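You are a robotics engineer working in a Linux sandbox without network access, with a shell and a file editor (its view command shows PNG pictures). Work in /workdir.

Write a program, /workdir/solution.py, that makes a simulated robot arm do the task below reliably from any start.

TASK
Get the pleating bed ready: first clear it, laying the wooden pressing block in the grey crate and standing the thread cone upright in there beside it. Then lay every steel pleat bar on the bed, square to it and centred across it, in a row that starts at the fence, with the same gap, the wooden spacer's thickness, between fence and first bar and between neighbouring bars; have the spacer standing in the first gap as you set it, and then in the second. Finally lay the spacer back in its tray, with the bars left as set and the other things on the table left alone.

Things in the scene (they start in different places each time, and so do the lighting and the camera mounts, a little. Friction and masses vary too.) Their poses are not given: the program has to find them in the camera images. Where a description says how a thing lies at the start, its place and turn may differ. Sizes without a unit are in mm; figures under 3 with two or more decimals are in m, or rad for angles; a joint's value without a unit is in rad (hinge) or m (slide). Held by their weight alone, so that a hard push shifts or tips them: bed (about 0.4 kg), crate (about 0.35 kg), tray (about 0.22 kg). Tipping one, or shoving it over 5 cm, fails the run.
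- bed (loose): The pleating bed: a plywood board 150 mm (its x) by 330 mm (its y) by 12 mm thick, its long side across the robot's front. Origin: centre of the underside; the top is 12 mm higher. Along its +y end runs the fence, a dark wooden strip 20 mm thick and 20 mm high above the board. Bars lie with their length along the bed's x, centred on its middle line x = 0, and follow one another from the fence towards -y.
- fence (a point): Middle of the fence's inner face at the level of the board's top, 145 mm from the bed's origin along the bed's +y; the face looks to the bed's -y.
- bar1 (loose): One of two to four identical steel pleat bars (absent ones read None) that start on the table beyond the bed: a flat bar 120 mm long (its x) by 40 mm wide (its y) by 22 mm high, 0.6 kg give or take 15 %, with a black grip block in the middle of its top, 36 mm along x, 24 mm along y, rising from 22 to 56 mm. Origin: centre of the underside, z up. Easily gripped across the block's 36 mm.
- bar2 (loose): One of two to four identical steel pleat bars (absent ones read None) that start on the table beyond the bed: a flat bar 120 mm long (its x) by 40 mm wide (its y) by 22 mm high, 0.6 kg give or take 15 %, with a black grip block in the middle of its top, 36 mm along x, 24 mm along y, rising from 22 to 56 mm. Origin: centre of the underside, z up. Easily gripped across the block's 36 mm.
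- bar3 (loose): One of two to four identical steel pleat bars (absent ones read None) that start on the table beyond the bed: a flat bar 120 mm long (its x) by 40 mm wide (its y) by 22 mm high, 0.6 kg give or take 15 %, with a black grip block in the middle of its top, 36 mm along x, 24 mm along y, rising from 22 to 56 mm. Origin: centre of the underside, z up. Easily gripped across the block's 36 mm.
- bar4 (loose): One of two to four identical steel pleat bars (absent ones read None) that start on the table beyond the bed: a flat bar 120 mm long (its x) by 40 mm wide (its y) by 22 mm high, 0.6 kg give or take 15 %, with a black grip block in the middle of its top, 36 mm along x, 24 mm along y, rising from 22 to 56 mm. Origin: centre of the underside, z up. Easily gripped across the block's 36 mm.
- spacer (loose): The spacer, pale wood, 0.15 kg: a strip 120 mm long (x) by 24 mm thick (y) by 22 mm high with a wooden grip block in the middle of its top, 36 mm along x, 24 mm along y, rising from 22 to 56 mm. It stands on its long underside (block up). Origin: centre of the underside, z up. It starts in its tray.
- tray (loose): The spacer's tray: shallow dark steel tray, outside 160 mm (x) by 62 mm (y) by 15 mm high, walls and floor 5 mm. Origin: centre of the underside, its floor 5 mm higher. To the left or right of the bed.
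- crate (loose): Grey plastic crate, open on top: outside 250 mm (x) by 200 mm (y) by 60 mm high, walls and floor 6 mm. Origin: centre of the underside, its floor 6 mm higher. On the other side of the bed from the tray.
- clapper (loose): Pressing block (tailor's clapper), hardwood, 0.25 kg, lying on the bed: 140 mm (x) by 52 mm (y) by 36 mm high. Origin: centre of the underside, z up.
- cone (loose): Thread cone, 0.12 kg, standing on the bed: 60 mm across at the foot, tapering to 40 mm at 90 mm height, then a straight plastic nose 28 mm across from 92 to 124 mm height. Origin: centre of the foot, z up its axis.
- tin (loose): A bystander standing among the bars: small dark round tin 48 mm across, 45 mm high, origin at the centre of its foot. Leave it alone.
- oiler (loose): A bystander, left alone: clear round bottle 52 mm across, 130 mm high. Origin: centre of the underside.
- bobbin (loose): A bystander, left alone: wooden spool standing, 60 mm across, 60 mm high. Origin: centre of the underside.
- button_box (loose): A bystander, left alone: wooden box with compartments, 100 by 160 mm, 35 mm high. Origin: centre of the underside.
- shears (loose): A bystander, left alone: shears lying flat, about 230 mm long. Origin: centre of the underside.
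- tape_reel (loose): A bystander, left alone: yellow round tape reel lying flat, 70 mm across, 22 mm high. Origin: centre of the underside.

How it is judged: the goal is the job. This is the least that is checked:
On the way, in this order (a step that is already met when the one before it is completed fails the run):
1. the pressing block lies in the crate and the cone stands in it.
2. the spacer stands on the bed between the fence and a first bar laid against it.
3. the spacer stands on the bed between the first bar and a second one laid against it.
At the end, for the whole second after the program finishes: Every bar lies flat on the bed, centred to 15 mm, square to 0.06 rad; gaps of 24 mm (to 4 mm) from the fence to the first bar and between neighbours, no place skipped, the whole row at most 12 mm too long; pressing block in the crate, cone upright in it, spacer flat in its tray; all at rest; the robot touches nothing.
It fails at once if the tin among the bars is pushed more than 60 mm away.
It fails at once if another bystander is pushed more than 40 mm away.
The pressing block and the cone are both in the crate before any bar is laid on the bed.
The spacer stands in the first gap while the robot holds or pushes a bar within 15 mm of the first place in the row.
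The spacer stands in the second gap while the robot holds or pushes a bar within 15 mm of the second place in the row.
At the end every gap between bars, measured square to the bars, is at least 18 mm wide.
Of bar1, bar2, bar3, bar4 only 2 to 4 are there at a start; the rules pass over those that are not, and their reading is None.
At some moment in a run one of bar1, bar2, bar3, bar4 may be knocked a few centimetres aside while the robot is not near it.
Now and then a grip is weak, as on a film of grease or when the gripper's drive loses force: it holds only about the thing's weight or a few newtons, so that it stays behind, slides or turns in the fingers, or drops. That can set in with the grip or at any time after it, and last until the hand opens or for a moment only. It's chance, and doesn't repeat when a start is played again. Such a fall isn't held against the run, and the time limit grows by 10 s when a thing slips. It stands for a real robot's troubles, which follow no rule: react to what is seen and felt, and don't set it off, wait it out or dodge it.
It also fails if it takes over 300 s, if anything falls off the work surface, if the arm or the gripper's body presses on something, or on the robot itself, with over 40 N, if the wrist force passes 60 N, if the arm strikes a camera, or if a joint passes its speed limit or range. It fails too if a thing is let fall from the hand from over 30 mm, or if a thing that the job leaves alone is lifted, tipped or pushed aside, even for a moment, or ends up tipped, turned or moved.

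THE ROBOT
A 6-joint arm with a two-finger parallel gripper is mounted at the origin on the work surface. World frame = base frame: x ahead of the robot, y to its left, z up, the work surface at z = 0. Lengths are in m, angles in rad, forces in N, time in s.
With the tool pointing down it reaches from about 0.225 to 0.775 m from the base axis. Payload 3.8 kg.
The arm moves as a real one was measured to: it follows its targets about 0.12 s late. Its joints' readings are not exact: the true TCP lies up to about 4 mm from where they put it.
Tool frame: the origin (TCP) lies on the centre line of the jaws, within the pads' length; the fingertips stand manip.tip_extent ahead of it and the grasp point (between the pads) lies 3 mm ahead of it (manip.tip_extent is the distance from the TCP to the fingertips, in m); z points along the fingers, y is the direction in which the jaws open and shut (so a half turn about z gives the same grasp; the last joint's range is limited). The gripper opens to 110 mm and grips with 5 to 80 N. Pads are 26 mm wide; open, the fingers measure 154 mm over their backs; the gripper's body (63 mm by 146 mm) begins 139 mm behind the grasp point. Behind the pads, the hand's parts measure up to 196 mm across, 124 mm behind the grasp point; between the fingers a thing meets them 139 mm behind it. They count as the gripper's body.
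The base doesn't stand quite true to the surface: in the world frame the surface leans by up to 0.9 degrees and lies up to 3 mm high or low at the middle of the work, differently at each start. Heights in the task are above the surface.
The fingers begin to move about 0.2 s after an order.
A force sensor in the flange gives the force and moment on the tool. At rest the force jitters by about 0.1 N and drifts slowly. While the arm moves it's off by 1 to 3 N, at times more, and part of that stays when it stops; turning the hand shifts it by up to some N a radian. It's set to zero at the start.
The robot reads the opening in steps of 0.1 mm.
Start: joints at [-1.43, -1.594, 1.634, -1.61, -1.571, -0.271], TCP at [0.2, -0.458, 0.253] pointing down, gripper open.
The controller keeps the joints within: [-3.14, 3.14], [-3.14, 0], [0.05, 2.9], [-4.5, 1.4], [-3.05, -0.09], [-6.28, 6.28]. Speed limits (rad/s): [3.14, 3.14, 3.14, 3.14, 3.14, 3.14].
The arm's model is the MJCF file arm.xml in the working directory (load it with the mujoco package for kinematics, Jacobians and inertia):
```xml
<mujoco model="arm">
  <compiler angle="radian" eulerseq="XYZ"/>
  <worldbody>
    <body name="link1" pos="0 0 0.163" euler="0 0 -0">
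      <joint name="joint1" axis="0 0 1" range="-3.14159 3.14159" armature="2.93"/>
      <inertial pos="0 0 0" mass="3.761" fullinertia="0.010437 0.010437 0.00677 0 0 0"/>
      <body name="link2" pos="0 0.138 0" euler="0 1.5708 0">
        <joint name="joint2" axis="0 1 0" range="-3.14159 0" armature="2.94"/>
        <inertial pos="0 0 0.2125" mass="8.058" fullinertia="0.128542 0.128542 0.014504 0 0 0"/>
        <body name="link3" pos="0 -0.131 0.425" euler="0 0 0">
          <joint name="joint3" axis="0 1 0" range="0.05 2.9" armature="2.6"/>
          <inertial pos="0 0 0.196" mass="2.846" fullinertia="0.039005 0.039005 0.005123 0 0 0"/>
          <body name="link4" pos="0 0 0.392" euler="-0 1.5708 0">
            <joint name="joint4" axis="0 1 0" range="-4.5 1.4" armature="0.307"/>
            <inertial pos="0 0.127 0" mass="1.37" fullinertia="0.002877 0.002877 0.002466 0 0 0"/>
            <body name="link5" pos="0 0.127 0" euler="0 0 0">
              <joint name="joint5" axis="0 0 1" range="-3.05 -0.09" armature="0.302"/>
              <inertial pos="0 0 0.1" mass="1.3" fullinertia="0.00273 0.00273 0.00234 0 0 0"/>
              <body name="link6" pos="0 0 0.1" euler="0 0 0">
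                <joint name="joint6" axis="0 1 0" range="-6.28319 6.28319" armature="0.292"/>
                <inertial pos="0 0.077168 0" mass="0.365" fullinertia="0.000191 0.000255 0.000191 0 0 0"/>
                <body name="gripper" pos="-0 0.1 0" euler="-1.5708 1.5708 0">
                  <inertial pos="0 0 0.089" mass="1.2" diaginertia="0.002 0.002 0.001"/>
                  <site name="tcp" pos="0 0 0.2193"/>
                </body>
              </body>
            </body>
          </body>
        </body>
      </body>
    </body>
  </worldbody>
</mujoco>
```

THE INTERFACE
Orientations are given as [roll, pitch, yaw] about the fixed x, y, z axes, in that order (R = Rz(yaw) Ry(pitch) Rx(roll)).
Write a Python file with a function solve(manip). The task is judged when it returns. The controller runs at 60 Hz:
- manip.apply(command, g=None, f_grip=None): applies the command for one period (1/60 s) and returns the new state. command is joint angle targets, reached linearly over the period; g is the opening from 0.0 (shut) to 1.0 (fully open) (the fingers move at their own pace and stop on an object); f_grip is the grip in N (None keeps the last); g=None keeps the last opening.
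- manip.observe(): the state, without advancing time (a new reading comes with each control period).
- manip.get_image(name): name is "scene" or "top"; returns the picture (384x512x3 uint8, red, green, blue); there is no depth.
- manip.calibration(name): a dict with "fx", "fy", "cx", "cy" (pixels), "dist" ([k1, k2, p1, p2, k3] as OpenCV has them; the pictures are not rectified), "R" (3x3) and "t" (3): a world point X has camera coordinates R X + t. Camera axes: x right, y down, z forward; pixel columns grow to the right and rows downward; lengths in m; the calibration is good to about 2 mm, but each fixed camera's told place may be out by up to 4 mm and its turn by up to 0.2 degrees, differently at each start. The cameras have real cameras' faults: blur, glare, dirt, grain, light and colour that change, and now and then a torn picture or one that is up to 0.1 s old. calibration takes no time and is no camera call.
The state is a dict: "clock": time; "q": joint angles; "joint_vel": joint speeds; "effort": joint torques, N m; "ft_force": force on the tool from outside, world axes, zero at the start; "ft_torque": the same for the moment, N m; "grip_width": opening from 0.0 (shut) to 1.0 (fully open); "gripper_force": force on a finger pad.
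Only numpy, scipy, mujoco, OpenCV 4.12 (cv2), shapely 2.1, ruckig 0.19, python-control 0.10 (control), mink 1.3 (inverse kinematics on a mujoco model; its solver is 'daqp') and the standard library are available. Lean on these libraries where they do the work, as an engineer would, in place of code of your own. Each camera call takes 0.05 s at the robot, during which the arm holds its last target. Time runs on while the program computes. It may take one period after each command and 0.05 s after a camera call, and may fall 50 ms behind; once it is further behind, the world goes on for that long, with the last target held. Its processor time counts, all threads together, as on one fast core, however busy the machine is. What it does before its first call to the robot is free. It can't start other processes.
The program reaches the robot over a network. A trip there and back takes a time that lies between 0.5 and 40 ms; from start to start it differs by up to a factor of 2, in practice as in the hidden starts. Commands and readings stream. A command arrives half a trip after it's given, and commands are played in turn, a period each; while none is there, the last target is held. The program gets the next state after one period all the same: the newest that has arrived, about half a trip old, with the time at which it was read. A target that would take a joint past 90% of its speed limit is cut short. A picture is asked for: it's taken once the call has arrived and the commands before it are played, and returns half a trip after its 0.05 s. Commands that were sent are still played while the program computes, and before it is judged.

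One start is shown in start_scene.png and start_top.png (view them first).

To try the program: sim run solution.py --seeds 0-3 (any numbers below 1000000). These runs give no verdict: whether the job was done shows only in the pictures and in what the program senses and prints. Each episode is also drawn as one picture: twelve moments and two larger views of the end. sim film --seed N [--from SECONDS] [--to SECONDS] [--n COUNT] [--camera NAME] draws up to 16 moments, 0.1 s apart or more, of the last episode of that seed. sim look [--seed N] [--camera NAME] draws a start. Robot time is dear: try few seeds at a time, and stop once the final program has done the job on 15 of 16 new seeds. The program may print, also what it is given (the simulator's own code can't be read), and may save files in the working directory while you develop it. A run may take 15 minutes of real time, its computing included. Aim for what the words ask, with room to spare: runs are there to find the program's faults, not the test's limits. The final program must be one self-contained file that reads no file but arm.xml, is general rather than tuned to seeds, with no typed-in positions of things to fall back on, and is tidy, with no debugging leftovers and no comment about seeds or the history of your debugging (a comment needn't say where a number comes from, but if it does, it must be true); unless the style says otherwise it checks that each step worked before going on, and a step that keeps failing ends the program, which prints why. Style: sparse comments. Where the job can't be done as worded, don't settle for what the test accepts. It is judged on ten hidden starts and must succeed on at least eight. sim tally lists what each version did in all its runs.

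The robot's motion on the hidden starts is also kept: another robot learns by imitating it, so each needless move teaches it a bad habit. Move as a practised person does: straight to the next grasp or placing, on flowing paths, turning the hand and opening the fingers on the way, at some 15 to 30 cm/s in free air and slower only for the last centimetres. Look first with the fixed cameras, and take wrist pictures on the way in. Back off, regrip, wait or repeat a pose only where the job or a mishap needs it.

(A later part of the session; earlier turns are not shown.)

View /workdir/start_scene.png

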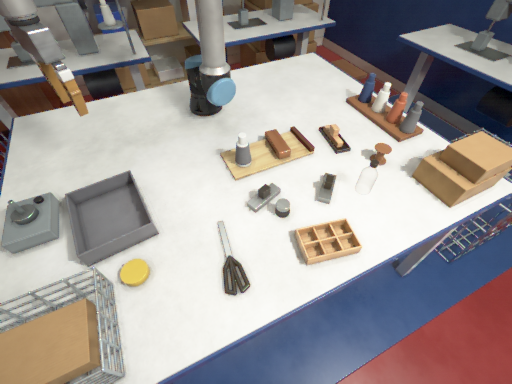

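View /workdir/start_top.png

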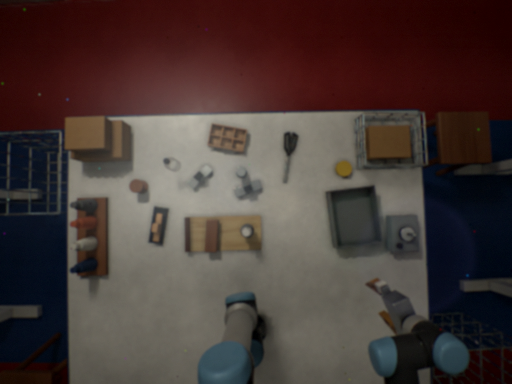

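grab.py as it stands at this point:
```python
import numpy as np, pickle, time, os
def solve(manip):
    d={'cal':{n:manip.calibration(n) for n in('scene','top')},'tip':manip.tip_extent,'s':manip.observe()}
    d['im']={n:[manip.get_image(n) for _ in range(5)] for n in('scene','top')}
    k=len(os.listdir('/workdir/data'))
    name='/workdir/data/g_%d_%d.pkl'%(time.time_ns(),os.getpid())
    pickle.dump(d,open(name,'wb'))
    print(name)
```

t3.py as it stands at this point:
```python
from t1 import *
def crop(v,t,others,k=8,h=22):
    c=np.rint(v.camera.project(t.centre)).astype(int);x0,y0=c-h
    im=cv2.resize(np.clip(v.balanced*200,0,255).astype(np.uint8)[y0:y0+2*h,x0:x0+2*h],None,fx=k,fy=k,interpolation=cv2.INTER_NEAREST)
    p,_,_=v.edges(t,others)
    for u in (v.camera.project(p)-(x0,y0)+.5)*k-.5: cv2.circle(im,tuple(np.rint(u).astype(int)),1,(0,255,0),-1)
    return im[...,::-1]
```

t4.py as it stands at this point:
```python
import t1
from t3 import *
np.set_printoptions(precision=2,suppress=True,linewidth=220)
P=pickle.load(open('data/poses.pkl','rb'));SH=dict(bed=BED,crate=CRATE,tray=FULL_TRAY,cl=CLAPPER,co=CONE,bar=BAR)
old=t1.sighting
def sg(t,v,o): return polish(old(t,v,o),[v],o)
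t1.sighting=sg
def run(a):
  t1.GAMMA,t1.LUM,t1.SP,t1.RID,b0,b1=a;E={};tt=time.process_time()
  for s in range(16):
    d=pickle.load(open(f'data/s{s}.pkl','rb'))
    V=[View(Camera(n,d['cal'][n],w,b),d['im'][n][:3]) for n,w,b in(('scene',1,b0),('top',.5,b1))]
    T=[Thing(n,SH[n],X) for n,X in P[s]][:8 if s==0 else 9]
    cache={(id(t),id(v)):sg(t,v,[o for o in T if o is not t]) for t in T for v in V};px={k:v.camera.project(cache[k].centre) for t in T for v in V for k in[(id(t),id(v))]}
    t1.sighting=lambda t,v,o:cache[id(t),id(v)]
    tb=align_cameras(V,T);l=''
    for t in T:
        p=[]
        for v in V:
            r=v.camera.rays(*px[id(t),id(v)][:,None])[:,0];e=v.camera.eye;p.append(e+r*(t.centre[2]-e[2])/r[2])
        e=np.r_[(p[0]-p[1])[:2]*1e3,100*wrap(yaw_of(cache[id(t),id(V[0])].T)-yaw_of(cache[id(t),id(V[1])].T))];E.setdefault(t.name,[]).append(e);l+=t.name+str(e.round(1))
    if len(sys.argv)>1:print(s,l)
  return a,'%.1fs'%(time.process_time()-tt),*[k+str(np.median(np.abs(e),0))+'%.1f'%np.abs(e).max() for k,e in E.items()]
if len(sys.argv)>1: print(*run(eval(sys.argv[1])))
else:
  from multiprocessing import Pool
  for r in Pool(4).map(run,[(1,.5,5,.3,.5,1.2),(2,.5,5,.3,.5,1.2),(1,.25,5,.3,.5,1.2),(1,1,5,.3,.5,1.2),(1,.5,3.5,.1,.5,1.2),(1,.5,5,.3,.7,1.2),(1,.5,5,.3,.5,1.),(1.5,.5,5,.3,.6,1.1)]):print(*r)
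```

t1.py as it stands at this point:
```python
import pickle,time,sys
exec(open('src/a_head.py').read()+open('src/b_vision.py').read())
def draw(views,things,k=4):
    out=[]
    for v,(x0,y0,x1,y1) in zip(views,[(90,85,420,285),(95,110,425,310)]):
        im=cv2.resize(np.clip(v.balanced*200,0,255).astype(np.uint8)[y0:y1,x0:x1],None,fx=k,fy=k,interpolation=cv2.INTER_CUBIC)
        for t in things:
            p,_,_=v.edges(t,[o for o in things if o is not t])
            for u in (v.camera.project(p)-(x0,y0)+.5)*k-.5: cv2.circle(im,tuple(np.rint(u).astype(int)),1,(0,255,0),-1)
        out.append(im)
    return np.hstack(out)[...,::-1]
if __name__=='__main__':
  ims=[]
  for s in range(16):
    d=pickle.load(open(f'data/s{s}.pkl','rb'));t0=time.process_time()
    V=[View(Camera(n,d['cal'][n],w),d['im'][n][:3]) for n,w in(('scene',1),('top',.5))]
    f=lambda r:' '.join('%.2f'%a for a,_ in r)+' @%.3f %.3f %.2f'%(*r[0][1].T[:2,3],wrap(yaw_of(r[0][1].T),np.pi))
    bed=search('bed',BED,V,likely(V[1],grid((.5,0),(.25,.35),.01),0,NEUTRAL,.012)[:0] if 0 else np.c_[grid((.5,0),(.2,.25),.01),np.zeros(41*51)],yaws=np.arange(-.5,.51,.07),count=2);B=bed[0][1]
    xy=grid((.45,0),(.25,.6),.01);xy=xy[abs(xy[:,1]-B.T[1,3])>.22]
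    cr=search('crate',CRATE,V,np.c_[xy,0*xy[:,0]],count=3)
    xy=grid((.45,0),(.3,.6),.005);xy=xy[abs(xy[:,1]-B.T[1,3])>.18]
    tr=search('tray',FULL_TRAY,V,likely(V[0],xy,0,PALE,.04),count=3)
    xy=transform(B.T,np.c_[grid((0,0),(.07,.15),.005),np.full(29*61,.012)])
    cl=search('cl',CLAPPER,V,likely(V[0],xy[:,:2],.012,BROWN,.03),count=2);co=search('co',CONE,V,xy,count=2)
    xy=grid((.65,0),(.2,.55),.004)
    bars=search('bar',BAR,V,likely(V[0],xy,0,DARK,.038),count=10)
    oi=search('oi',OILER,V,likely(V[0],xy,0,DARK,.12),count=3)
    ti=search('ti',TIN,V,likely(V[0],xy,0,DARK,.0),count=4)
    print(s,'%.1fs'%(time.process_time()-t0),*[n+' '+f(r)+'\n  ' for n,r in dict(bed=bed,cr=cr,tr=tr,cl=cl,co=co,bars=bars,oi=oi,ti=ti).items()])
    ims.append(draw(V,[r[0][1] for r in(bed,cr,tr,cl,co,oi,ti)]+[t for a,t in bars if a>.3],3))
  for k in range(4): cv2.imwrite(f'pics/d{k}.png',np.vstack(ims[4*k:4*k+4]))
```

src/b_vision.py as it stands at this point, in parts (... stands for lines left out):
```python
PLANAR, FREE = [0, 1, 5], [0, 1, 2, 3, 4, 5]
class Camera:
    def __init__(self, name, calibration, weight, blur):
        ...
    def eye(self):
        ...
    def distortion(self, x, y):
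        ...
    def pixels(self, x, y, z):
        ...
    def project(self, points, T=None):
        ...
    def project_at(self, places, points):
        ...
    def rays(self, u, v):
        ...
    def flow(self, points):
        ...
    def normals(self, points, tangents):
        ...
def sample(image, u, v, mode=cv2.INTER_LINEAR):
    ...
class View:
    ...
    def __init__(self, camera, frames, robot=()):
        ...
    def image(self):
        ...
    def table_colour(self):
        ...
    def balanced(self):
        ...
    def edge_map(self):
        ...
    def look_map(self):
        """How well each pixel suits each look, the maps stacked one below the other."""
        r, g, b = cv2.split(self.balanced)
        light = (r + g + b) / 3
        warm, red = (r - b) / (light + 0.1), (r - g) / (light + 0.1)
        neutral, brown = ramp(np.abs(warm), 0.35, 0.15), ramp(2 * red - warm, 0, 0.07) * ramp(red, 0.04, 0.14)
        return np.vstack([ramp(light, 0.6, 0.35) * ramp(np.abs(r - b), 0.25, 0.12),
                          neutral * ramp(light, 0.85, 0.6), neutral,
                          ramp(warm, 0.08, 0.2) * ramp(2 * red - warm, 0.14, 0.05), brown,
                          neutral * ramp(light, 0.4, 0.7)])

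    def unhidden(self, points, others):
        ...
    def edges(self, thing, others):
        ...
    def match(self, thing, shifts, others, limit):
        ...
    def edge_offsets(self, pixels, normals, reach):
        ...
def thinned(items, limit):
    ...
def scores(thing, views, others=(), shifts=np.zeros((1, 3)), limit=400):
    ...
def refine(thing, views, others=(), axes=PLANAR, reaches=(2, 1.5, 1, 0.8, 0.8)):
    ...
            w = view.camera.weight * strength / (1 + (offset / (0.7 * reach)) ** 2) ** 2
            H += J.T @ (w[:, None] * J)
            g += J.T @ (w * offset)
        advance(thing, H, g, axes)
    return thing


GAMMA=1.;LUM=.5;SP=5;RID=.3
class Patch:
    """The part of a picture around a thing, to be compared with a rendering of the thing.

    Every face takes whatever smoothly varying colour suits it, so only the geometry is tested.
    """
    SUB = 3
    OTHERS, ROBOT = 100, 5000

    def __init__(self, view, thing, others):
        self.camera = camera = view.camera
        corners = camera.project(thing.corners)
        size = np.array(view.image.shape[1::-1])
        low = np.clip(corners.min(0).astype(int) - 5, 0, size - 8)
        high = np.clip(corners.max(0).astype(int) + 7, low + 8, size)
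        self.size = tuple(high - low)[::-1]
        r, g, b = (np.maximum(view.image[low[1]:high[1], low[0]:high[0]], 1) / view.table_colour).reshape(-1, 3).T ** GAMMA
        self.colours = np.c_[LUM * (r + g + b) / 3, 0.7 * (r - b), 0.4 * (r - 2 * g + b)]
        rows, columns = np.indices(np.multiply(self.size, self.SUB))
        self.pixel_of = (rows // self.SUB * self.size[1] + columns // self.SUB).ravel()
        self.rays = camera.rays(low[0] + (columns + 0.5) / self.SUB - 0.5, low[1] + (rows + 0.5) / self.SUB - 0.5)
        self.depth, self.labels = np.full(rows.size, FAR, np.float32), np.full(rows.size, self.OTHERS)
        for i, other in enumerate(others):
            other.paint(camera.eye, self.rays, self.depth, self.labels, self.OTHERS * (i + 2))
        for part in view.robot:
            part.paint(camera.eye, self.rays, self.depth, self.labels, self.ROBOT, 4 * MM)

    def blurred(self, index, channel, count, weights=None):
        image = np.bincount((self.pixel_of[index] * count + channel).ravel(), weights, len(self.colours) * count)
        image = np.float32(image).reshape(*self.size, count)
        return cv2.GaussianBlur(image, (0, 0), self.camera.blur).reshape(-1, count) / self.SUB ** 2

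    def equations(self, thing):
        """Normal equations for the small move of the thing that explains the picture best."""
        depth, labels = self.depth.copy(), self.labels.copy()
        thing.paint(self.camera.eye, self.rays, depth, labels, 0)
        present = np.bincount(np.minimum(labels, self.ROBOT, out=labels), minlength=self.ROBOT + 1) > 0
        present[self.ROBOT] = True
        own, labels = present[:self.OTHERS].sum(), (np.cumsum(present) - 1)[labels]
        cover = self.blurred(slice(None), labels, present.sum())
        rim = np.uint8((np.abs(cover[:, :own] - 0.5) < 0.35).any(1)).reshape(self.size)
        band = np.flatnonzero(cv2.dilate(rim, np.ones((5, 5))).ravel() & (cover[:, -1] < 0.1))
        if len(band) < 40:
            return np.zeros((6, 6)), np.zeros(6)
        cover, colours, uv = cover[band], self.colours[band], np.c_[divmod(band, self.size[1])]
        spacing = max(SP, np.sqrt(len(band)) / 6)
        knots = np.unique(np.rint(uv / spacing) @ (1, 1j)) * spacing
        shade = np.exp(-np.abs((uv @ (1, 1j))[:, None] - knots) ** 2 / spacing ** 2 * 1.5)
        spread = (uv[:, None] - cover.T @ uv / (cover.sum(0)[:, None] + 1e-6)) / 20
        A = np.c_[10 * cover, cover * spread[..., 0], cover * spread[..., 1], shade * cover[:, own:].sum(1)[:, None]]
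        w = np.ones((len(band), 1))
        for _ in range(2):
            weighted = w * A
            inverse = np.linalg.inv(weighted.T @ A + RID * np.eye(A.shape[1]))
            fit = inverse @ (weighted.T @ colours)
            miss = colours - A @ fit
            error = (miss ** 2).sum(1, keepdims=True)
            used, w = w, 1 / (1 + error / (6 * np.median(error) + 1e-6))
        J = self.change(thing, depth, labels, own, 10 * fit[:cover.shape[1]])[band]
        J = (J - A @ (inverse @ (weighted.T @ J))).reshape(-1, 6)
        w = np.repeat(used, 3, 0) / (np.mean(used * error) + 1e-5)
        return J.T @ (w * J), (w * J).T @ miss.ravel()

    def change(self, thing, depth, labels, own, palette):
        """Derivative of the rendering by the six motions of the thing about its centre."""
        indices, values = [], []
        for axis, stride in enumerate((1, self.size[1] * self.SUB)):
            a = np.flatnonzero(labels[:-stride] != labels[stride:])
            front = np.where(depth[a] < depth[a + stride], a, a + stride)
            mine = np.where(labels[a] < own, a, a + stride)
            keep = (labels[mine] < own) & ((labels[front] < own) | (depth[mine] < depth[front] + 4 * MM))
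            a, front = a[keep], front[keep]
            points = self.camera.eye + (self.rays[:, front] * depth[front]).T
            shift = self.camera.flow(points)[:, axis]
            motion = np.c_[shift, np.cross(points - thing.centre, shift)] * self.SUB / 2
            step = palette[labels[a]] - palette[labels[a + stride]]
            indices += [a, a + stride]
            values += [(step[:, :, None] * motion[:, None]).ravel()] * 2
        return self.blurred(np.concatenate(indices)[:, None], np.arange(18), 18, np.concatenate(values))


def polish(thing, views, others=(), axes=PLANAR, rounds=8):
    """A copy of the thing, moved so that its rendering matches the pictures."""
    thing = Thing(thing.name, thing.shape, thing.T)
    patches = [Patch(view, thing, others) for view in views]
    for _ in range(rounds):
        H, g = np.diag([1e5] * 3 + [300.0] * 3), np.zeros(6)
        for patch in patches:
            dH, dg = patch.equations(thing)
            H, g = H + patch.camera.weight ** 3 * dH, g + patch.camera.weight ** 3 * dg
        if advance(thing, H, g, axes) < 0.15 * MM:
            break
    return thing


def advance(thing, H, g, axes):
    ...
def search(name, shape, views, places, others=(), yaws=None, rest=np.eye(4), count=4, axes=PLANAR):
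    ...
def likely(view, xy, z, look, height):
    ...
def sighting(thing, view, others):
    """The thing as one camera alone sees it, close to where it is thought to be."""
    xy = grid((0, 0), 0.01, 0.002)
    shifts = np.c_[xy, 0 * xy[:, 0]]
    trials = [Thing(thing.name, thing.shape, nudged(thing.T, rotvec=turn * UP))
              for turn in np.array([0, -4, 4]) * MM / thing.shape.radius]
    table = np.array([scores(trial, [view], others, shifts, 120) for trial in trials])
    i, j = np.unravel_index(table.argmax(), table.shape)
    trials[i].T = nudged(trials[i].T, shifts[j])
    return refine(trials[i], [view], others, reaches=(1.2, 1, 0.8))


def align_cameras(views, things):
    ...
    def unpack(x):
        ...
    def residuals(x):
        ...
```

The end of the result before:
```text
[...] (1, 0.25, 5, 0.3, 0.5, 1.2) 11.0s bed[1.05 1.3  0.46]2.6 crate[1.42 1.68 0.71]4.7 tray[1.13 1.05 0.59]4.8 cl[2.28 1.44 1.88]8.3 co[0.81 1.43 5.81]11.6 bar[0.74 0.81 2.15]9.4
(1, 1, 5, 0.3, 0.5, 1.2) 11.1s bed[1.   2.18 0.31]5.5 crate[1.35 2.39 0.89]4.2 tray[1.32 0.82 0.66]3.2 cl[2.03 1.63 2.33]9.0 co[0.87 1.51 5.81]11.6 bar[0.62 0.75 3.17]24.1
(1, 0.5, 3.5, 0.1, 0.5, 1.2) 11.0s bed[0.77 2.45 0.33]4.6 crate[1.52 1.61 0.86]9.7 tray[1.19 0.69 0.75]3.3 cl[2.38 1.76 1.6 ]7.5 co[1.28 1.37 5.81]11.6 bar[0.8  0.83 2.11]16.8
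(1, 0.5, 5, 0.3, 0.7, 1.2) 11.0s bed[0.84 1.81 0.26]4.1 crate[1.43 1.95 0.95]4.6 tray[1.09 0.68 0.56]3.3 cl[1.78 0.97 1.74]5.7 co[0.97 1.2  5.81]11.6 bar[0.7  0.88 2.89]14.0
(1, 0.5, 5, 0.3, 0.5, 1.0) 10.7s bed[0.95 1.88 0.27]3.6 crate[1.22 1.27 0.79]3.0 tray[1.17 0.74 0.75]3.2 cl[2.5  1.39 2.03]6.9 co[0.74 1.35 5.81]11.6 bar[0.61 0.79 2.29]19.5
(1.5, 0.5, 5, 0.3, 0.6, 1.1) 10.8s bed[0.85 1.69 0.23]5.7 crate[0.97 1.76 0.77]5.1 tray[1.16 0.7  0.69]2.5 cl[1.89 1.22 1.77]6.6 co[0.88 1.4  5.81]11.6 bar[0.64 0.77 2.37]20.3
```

```bash
cd /workdir; sed -i 's/range(5)/range(3)/' grab.py; sim run grab.py --seeds 16-47 | grep -E "seed|pkl" > log
python - <<'E'
import re,os
for s,p in re.findall(r'seed (\d+):.*?\n\s+(\S+pkl)',open('log').read()): os.rename(p,f'data/s{s}.pkl')
s=open('src/b_vision.py').read()
s=s.replace("GAMMA=1.;LUM=.5;SP=5;RID=.3\n","").replace("(np.maximum(view.image[low[1]:high[1], low[0]:high[0]], 1) / view.table_colour).reshape(-1, 3).T ** GAMMA","(view.image[low[1]:high[1], low[0]:high[0]] / view.table_colour).reshape(-1, 3).T")
s=s.replace("LUM * (r + g + b) / 3","0.1 * (r + g + b)").replace("max(SP,","max(4.5,").replace("RID *","0.3 *")
s=s.replace("ramp(light, 0.6, 0.35) * ramp(np.abs(r - b), 0.25, 0.12)","ramp(light, 0.7, 0.4) * ramp(np.abs(r - b), 0.3, 0.15)")
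s=s.replace("neutral * ramp(light, 0.85, 0.6), neutral,","neutral * ramp(light, 0.9, 0.65), neutral * ramp(light, 0.18, 0.36),")
s=s.replace("    return refine(trials[i], [view], others, reaches=(1.2, 1, 0.8))","    return polish(refine(trials[i], [view], others, reaches=(1.5, 1.2)), [view], others, rounds=4)")
s=s.replace("for turn in np.array([0, -4, 4]) * MM / thing.shape.radius]","for turn in np.array([0, -4, 4] if thing.shape.period else [0]) * MM / thing.shape.radius]")
# split colour fit from equations
a=s.index("    def equations(self");b=s.index("    def change(self")
s=s[:a]+'''    def compare(self, thing):
        """Normal equations for the thing's best small move, and how much of the picture it explains."""
        depth, labels = self.depth.copy(), self.labels.copy()
        thing.paint(self.camera.eye, self.rays, depth, labels, 0)
        present = np.bincount(np.minimum(labels, self.ROBOT, out=labels), minlength=self.ROBOT + 1) > 0
        present[self.ROBOT] = True
        own, labels = present[:self.OTHERS].sum(), (np.cumsum(present) - 1)[labels]
        cover = self.blurred(slice(None), labels, present.sum())
        rim = np.uint8((np.abs(cover[:, :own] - 0.5) < 0.35).any(1)).reshape(self.size)
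        band = np.flatnonzero(cv2.dilate(rim, np.ones((5, 5))).ravel() & (cover[:, -1] < 0.1))
        if len(band) < 40:
            return np.zeros((6, 6)), np.zeros(6), 0.0
        cover, colours, uv = cover[band], self.colours[band], np.c_[divmod(band, self.size[1])]
        spacing = max(4.5, np.sqrt(len(band)) / 6)
        knots = np.unique(np.rint(uv / spacing) @ (1, 1j)) * spacing
        shade = np.exp(-1.5 * np.abs((uv @ (1, 1j))[:, None] - knots) ** 2 / spacing ** 2)
        spread = (uv[:, None] - cover.T @ uv / (cover.sum(0)[:, None] + 1e-6)) / 20
        A = np.c_[10 * cover, cover * spread[..., 0], cover * spread[..., 1], shade * cover[:, own:].sum(1)[:, None]]
        error = ((colours - A @ ridge(A, colours)) ** 2).sum(1, keepdims=True)
        without = np.c_[10 * cover[:, own:], np.full(len(band), 10), shade][:, 1:]
        explained = 1 - error.sum() / (((colours - without @ ridge(without, colours)) ** 2).sum() + 1e-9)
        w = 1 / (1 + error / (6 * np.median(error) + 1e-6))
        fit = ridge(A, colours, w)
        miss = colours - A @ fit
        J = self.change(thing, depth, labels, own, 10 * fit[:cover.shape[1]])[band]
        J = (J - A @ ridge(A, J, w)).reshape(-1, 6)
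        weighted = J * np.repeat(w, 3, 0) / (3 * np.mean(w * miss ** 2) + 1e-5)
        return weighted.T @ J, weighted.T @ miss.ravel(), explained

'''+s[b:]
s=s.replace("dH, dg = patch.equations(thing)","dH, dg, _ = patch.compare(thing)")
s=s.replace('''
class Patch:''','''
def ridge(A, values, weights=1):
    weighted = weights * A
    return np.linalg.solve(weighted.T @ A + 0.3 * np.eye(A.shape[1]), weighted.T @ values)


class Patch:''')
open('src/b_vision.py','w').write(s)
E
cat > t5.py <<'E'
from t3 import *
def run(s):
    d=pickle.load(open(f'data/s{s}.pkl','rb'));t0=time.process_time()
    V=[View(Camera(n,d['cal'][n],w,b),d['im'][n][:3]) for n,w,b in(('scene',1,.7),('top',.5,1.1))]
    xy=grid((.5,0),(.2,.25),.01)
    R=[search('bed',BED,V,np.c_[xy,0*xy[:,0]],yaws=np.arange(-.42,.43,.06),count=2)];B=R[0][0][1]
    xy=grid((.45,0),(.25,.6),.012);xy=xy[abs(xy[:,1]-B.T[1,3])>.22]
    R+=[search('crate',CRATE,V,np.c_[xy,0*xy[:,0]],count=2)]
    xy=grid((.45,0),(.3,.6),.005);xy=xy[(xy[:,1]-B.T[1,3])*np.sign(B.T[1,3]-R[1][0][1].T[1,3])>.18]
    R+=[search('tray',FULL_TRAY,V,likely(V[0],xy,0,PALE,.05),count=2)]
    xy=transform(B.T,np.c_[grid((0,0),(.07,.15),.005),np.full(29*61,.012)])
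    R+=[search('cl',CLAPPER,V,xy,count=2),search('co',CONE,V,xy,count=2)]
    T=[r[0][1] for r in R];tb=align_cameras(V,T);t1=time.process_time()
    xy=grid((.68,0),(.17,.5),.004)
    xy=xy[~shapely.contains_xy(shapely.union_all([t.outline for t in T]).buffer(.012),*xy.T)]
    bars=search('bar',BAR,V,likely(V[0],xy,0,DARK,.03),T,count=14)
    k=[];l=''
    for a,b in bars:
        if not any(b.outline.buffer(-.004).intersects(o.outline) for o in [x for _,x in k]+T):
            b=polish(b,V,T,rounds=3);e=[Patch(v,b,T).compare(b)[2] for v in V]
            k.append((a*e[0],b));l+='  %.2f/%.2f/%.2f'%(a,*e)
    K=[b for a,b in k if a>.2]
    xy=xy[~shapely.contains_xy(shapely.union_all([t.outline for t in K]).buffer(.02),*xy.T)]
    R+=[search('oi',OILER,V,likely(V[0],xy,0,DARK,.12),count=2),search('ti',TIN,V,likely(V[0],xy,0,DARK,0),count=3)]
    return '%2d %.1f %.1f '%(s,t1-t0,time.process_time()-t1)+' '.join('%.2f'%r[0][0] for r in R)+' |'+l,draw(V[:1],[r[0][1] for r in R]+K,2)
from multiprocessing import Pool
r=Pool(4).map(run,range(48))
for l,_ in r:print(l)
for k in range(4):cv2.imwrite(f'pics/d{k}.png',np.vstack([np.hstack([i for _,i in r[12*k+3*j:12*k+3*j+3]]) for j in range(4)]))
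E
export OMP_NUM_THREADS=1 OPENBLAS_NUM_THREADS=1; python t5.py
```

```text
 0 1.6 0.6 0.41 0.50 0.27 0.38 0.43 0.38 0.44 |  0.48/0.04/0.18  0.47/-0.01/0.56  0.33/0.17/0.40  0.25/-0.17/-0.71  0.23/0.07/0.47
 1 1.6 0.6 0.32 0.56 0.42 0.46 0.47 0.37 0.49 |  0.58/-0.08/0.55  0.45/0.20/0.16  0.23/-0.44/-0.93  0.16/-0.36/-2.24  0.12/-0.06/0.41
 2 1.6 0.6 0.43 0.49 0.59 0.34 0.50 0.36 0.58 |  0.47/-0.13/0.07  0.42/0.35/-0.04  0.38/0.34/0.21  0.19/-0.40/-0.31
 3 1.6 0.6 0.56 0.53 0.38 0.52 0.55 0.28 0.41 |  0.59/0.36/0.32  0.53/0.21/0.19  0.38/0.21/-0.09  0.36/0.32/0.16  0.21/-0.22/-0.10
 4 1.6 0.6 0.48 0.49 0.45 0.41 0.62 0.41 0.45 |  0.56/0.34/0.43  0.53/0.38/0.45  0.51/0.28/0.50  0.50/0.21/0.53  0.27/-0.44/-0.07
 5 1.5 0.6 0.53 0.45 0.56 0.41 0.49 0.37 0.65 |  0.43/0.24/0.52  0.41/0.16/0.49  0.21/-0.11/-1.32  0.14/-0.13/-0.80  0.13/-0.23/-0.92
 6 1.6 0.6 0.55 0.56 0.56 0.56 0.55 0.36 0.56 |  0.57/0.38/0.39  0.55/0.24/0.21  0.55/0.27/0.31  0.49/0.34/0.10  0.23/-0.19/-0.37
 7 1.6 0.6 0.55 0.63 0.50 0.52 0.58 0.43 0.40 |  0.56/0.20/0.42  0.54/0.45/0.39  0.48/0.40/0.46  0.21/-0.85/0.03
 8 1.8 0.5 0.52 0.55 0.60 0.44 0.55 0.42 0.50 |  0.50/0.19/0.29  0.49/0.25/0.48  0.20/-0.53/-0.12
 9 1.6 0.7 0.40 0.41 0.49 0.48 0.42 0.28 0.50 |  0.49/0.09/0.27  0.41/0.27/0.37  0.18/-0.02/-0.78  0.15/0.23/0.24  0.13/-0.22/-0.08  0.12/0.06/0.05
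10 1.6 0.6 0.40 0.62 0.46 0.59 0.57 0.38 0.48 |  0.52/0.27/0.46  0.52/0.17/0.62  0.45/0.27/0.05  0.22/-0.60/-1.95
11 1.6 0.5 0.50 0.46 0.42 0.35 0.56 0.30 0.43 |  0.47/0.35/0.15  0.40/0.24/0.32  0.19/-0.41/-0.00  0.09/0.30/-0.08  0.08/0.25/0.04
12 1.5 0.5 0.50 0.49 0.42 0.38 0.62 0.38 0.34 |  0.46/0.34/0.39  0.40/0.37/0.46  0.39/0.49/-0.06  0.25/-0.19/-0.37  0.13/-0.52/-0.72
13 1.5 0.6 0.53 0.40 0.45 0.52 0.49 0.35 0.44 |  0.54/0.38/0.14  0.50/0.08/0.25  0.37/0.28/0.27  0.22/-0.27/-0.77  0.15/0.11/-0.11  0.15/-0.46/-0.22
14 1.6 0.6 0.56 0.56 0.65 0.37 0.54 0.59 0.49 |  0.55/0.28/0.55  0.51/0.30/0.35  0.50/0.30/0.32  0.50/0.29/-0.10  0.23/-0.52/-0.40  0.13/0.01/0.57
15 1.5 0.5 0.61 0.64 0.46 0.56 0.48 0.46 0.52 |  0.50/0.36/0.26  0.49/0.46/0.60  0.46/-0.00/0.27  0.27/-0.19/-0.31
16 1.5 0.5 0.50 0.35 0.47 0.51 0.54 0.42 0.44 |  0.46/0.18/0.32  0.44/0.23/0.20  0.36/0.17/0.33  0.35/0.17/0.34  0.22/-0.18/-0.76
17 1.5 0.7 0.52 0.57 0.52 0.51 0.42 0.48 0.53 |  0.52/-0.08/0.45  0.45/0.29/0.41  0.39/0.20/-0.08  0.19/-0.15/-0.70  0.15/-1.00/-0.32  0.15/-0.86/-1.13  0.12/-0.76/-2.37
18 1.5 0.6 0.53 0.47 0.45 0.58 0.54 0.28 0.53 |  0.45/0.36/-0.03  0.45/0.34/0.49  0.16/-0.38/-0.14  0.14/-0.30/-0.16  0.14/0.23/-0.61
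19 1.4 0.5 0.54 0.65 0.60 0.49 0.60 0.43 0.47 |  0.62/0.50/-0.16  0.55/0.45/0.54  0.27/-0.46/-0.79
20 1.5 0.6 0.53 0.55 0.56 0.50 0.62 0.42 0.44 |  0.55/0.41/0.42  0.48/0.30/0.19  0.44/0.20/0.58  0.37/0.17/0.28  0.17/0.02/-0.60  0.17/-0.32/-0.04
21 1.5 0.5 0.46 0.58 0.40 0.56 0.43 0.43 0.43 |  0.40/0.37/0.14  0.37/0.40/-0.07  0.14/0.13/-0.91  0.12/-0.06/-1.42  0.10/0.05/-2.11
22 1.6 0.5 0.44 0.58 0.43 0.49 0.57 0.31 0.35 |  0.51/0.37/0.45  0.50/0.54/0.11  0.41/0.43/0.26  0.34/0.20/0.17  0.14/-0.42/-0.24
23 1.6 0.5 0.54 0.57 0.57 0.66 0.57 0.42 0.46 |  0.54/0.39/0.61  0.52/0.35/0.52  0.21/-0.13/-0.88  0.08/0.19/-0.04
24 1.6 0.6 0.62 0.51 0.49 0.36 0.52 0.32 0.53 |  0.52/0.03/0.37  0.51/0.43/-0.09  0.18/-0.42/-0.12  0.17/-0.14/-0.32  0.17/0.10/0.27  0.09/0.55/0.51
25 1.7 0.4 0.56 0.41 0.49 0.42 0.56 0.41 0.33 |  0.54/0.34/0.24  0.48/0.37/0.28  0.19/-0.14/-0.64  0.11/0.27/-0.20
26 1.5 0.6 0.52 0.54 0.61 0.48 0.45 0.53 0.57 |  0.56/0.35/0.50  0.54/0.35/0.06  0.50/0.29/0.46  0.24/-0.36/-0.57
27 1.6 0.5 0.53 0.61 0.53 0.57 0.57 0.46 0.45 |  0.59/0.31/0.39  0.51/0.52/0.40  0.30/0.02/-0.67
28 1.6 0.5 0.51 0.53 0.49 0.68 0.56 0.46 0.44 |  0.58/0.14/-0.07  0.58/0.36/0.27  0.55/0.39/0.66  0.47/0.48/0.51  0.27/-0.22/-0.01
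29 1.6 0.5 0.34 0.60 0.26 0.38 0.54 0.09 0.50 |  0.29/-0.54/-0.55  0.12/0.05/-0.71  0.08/-0.14/-0.84  0.04/0.19/0.27
30 1.5 0.6 0.54 0.55 0.67 0.53 0.51 0.43 0.48 |  0.52/0.45/0.48  0.52/0.13/0.37  0.52/0.21/0.52  0.45/0.28/0.56  0.22/-0.21/-1.09  0.12/-0.32/-0.75
31 1.5 0.5 0.48 0.38 0.47 0.54 0.63 0.18 0.51 |  0.48/0.10/0.05  0.46/-0.08/0.05  0.46/0.28/0.11  0.45/0.39/0.14  0.27/-0.28/-0.40
32 1.5 0.5 0.50 0.49 0.64 0.40 0.42 0.37 0.45 |  0.44/0.39/0.32  0.37/0.30/0.34  0.24/-0.70/-0.66  0.09/-0.58/-0.34
33 1.5 0.6 0.56 0.63 0.47 0.62 0.55 0.44 0.42 |  0.57/0.38/0.28  0.52/0.09/0.19  0.48/0.37/0.14  0.22/-0.24/-1.26  0.13/-0.50/-1.00
34 1.5 0.6 0.55 0.62 0.56 0.58 0.50 0.47 0.57 |  0.51/0.40/0.21  0.48/0.10/0.40  0.46/0.39/0.63  0.43/0.00/-0.34  0.29/-0.06/-0.18
35 1.5 0.7 0.54 0.56 0.41 0.43 0.44 0.43 0.48 |  0.54/0.37/0.39  0.54/0.24/0.42  0.14/-0.99/-0.68  0.13/-0.17/-0.20  0.12/-0.25/-0.73  0.11/0.07/-1.15  0.08/-0.08/0.50
36 1.5 0.6 0.58 0.65 0.54 0.50 0.56 0.44 0.56 |  0.62/0.12/0.04  0.60/0.39/0.14  0.57/0.38/0.11  0.54/0.39/0.26  0.25/-0.14/-0.34
37 1.8 0.7 0.50 0.63 0.36 0.44 0.50 0.25 0.63 |  0.56/0.16/0.33  0.50/0.24/0.38  0.37/0.13/0.49  0.25/-0.37/-0.26  0.24/-0.01/0.30  0.13/-0.16/-0.31
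38 1.6 0.4 0.46 0.51 0.52 0.50 0.42 0.40 0.47 |  0.48/0.42/0.20  0.46/0.46/0.17  0.19/-0.53/-1.01
39 1.5 0.5 0.52 0.57 0.48 0.30 0.46 0.37 0.48 |  0.46/0.44/0.37  0.44/0.41/0.36  0.18/-0.72/-0.45  0.15/0.26/-0.63
40 1.5 0.5 0.44 0.47 0.60 0.58 0.49 0.35 0.36 |  0.53/0.19/0.37  0.44/0.07/0.23  0.26/-0.10/-0.16  0.23/-0.64/-0.98
41 1.5 0.6 0.54 0.53 0.66 0.68 0.63 0.41 0.46 |  0.55/0.50/0.34  0.52/0.47/0.24  0.51/0.21/0.04  0.47/0.33/0.38  0.22/-0.08/-0.72
42 1.6 0.5 0.53 0.48 0.47 0.54 0.58 0.53 0.53 |  0.59/0.08/0.46  0.59/0.32/0.44  0.47/0.38/-0.06  0.47/0.40/0.12
43 1.5 0.5 0.39 0.60 0.48 0.42 0.48 0.34 0.61 |  0.48/0.29/0.39  0.40/0.34/0.35  0.23/-0.49/-0.98  0.14/-0.56/-0.74
44 1.6 0.5 0.51 0.56 0.29 0.44 0.46 0.07 0.47 |  0.46/0.33/-0.05  0.31/0.33/0.20  0.26/-0.68/-1.30  0.08/-0.22/-0.47  0.07/-0.67/-0.15  0.05/-0.01/0.00
45 1.5 0.6 0.38 0.43 0.58 0.57 0.45 0.47 0.49 |  0.54/0.25/0.33  0.49/0.21/0.49  0.17/-0.15/-0.10  0.17/-0.07/-0.01  0.14/0.02/-0.31  0.11/-0.36/-0.33
46 1.6 0.6 0.54 0.60 0.19 0.52 0.46 0.46 0.50 |  0.56/0.48/0.33  0.54/0.40/0.41  0.51/0.31/0.33  0.49/0.40/0.45  0.17/-0.44/-0.12
47 1.7 0.5 0.56 0.44 0.43 0.40 0.51 0.47 0.42 |  0.59/0.57/0.04  0.54/0.15/0.50  0.12/-0.20/-0.10  0.09/-0.14/-0.03
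```

View /workdir/pics/d2.png

View /workdir/pics/d3.png

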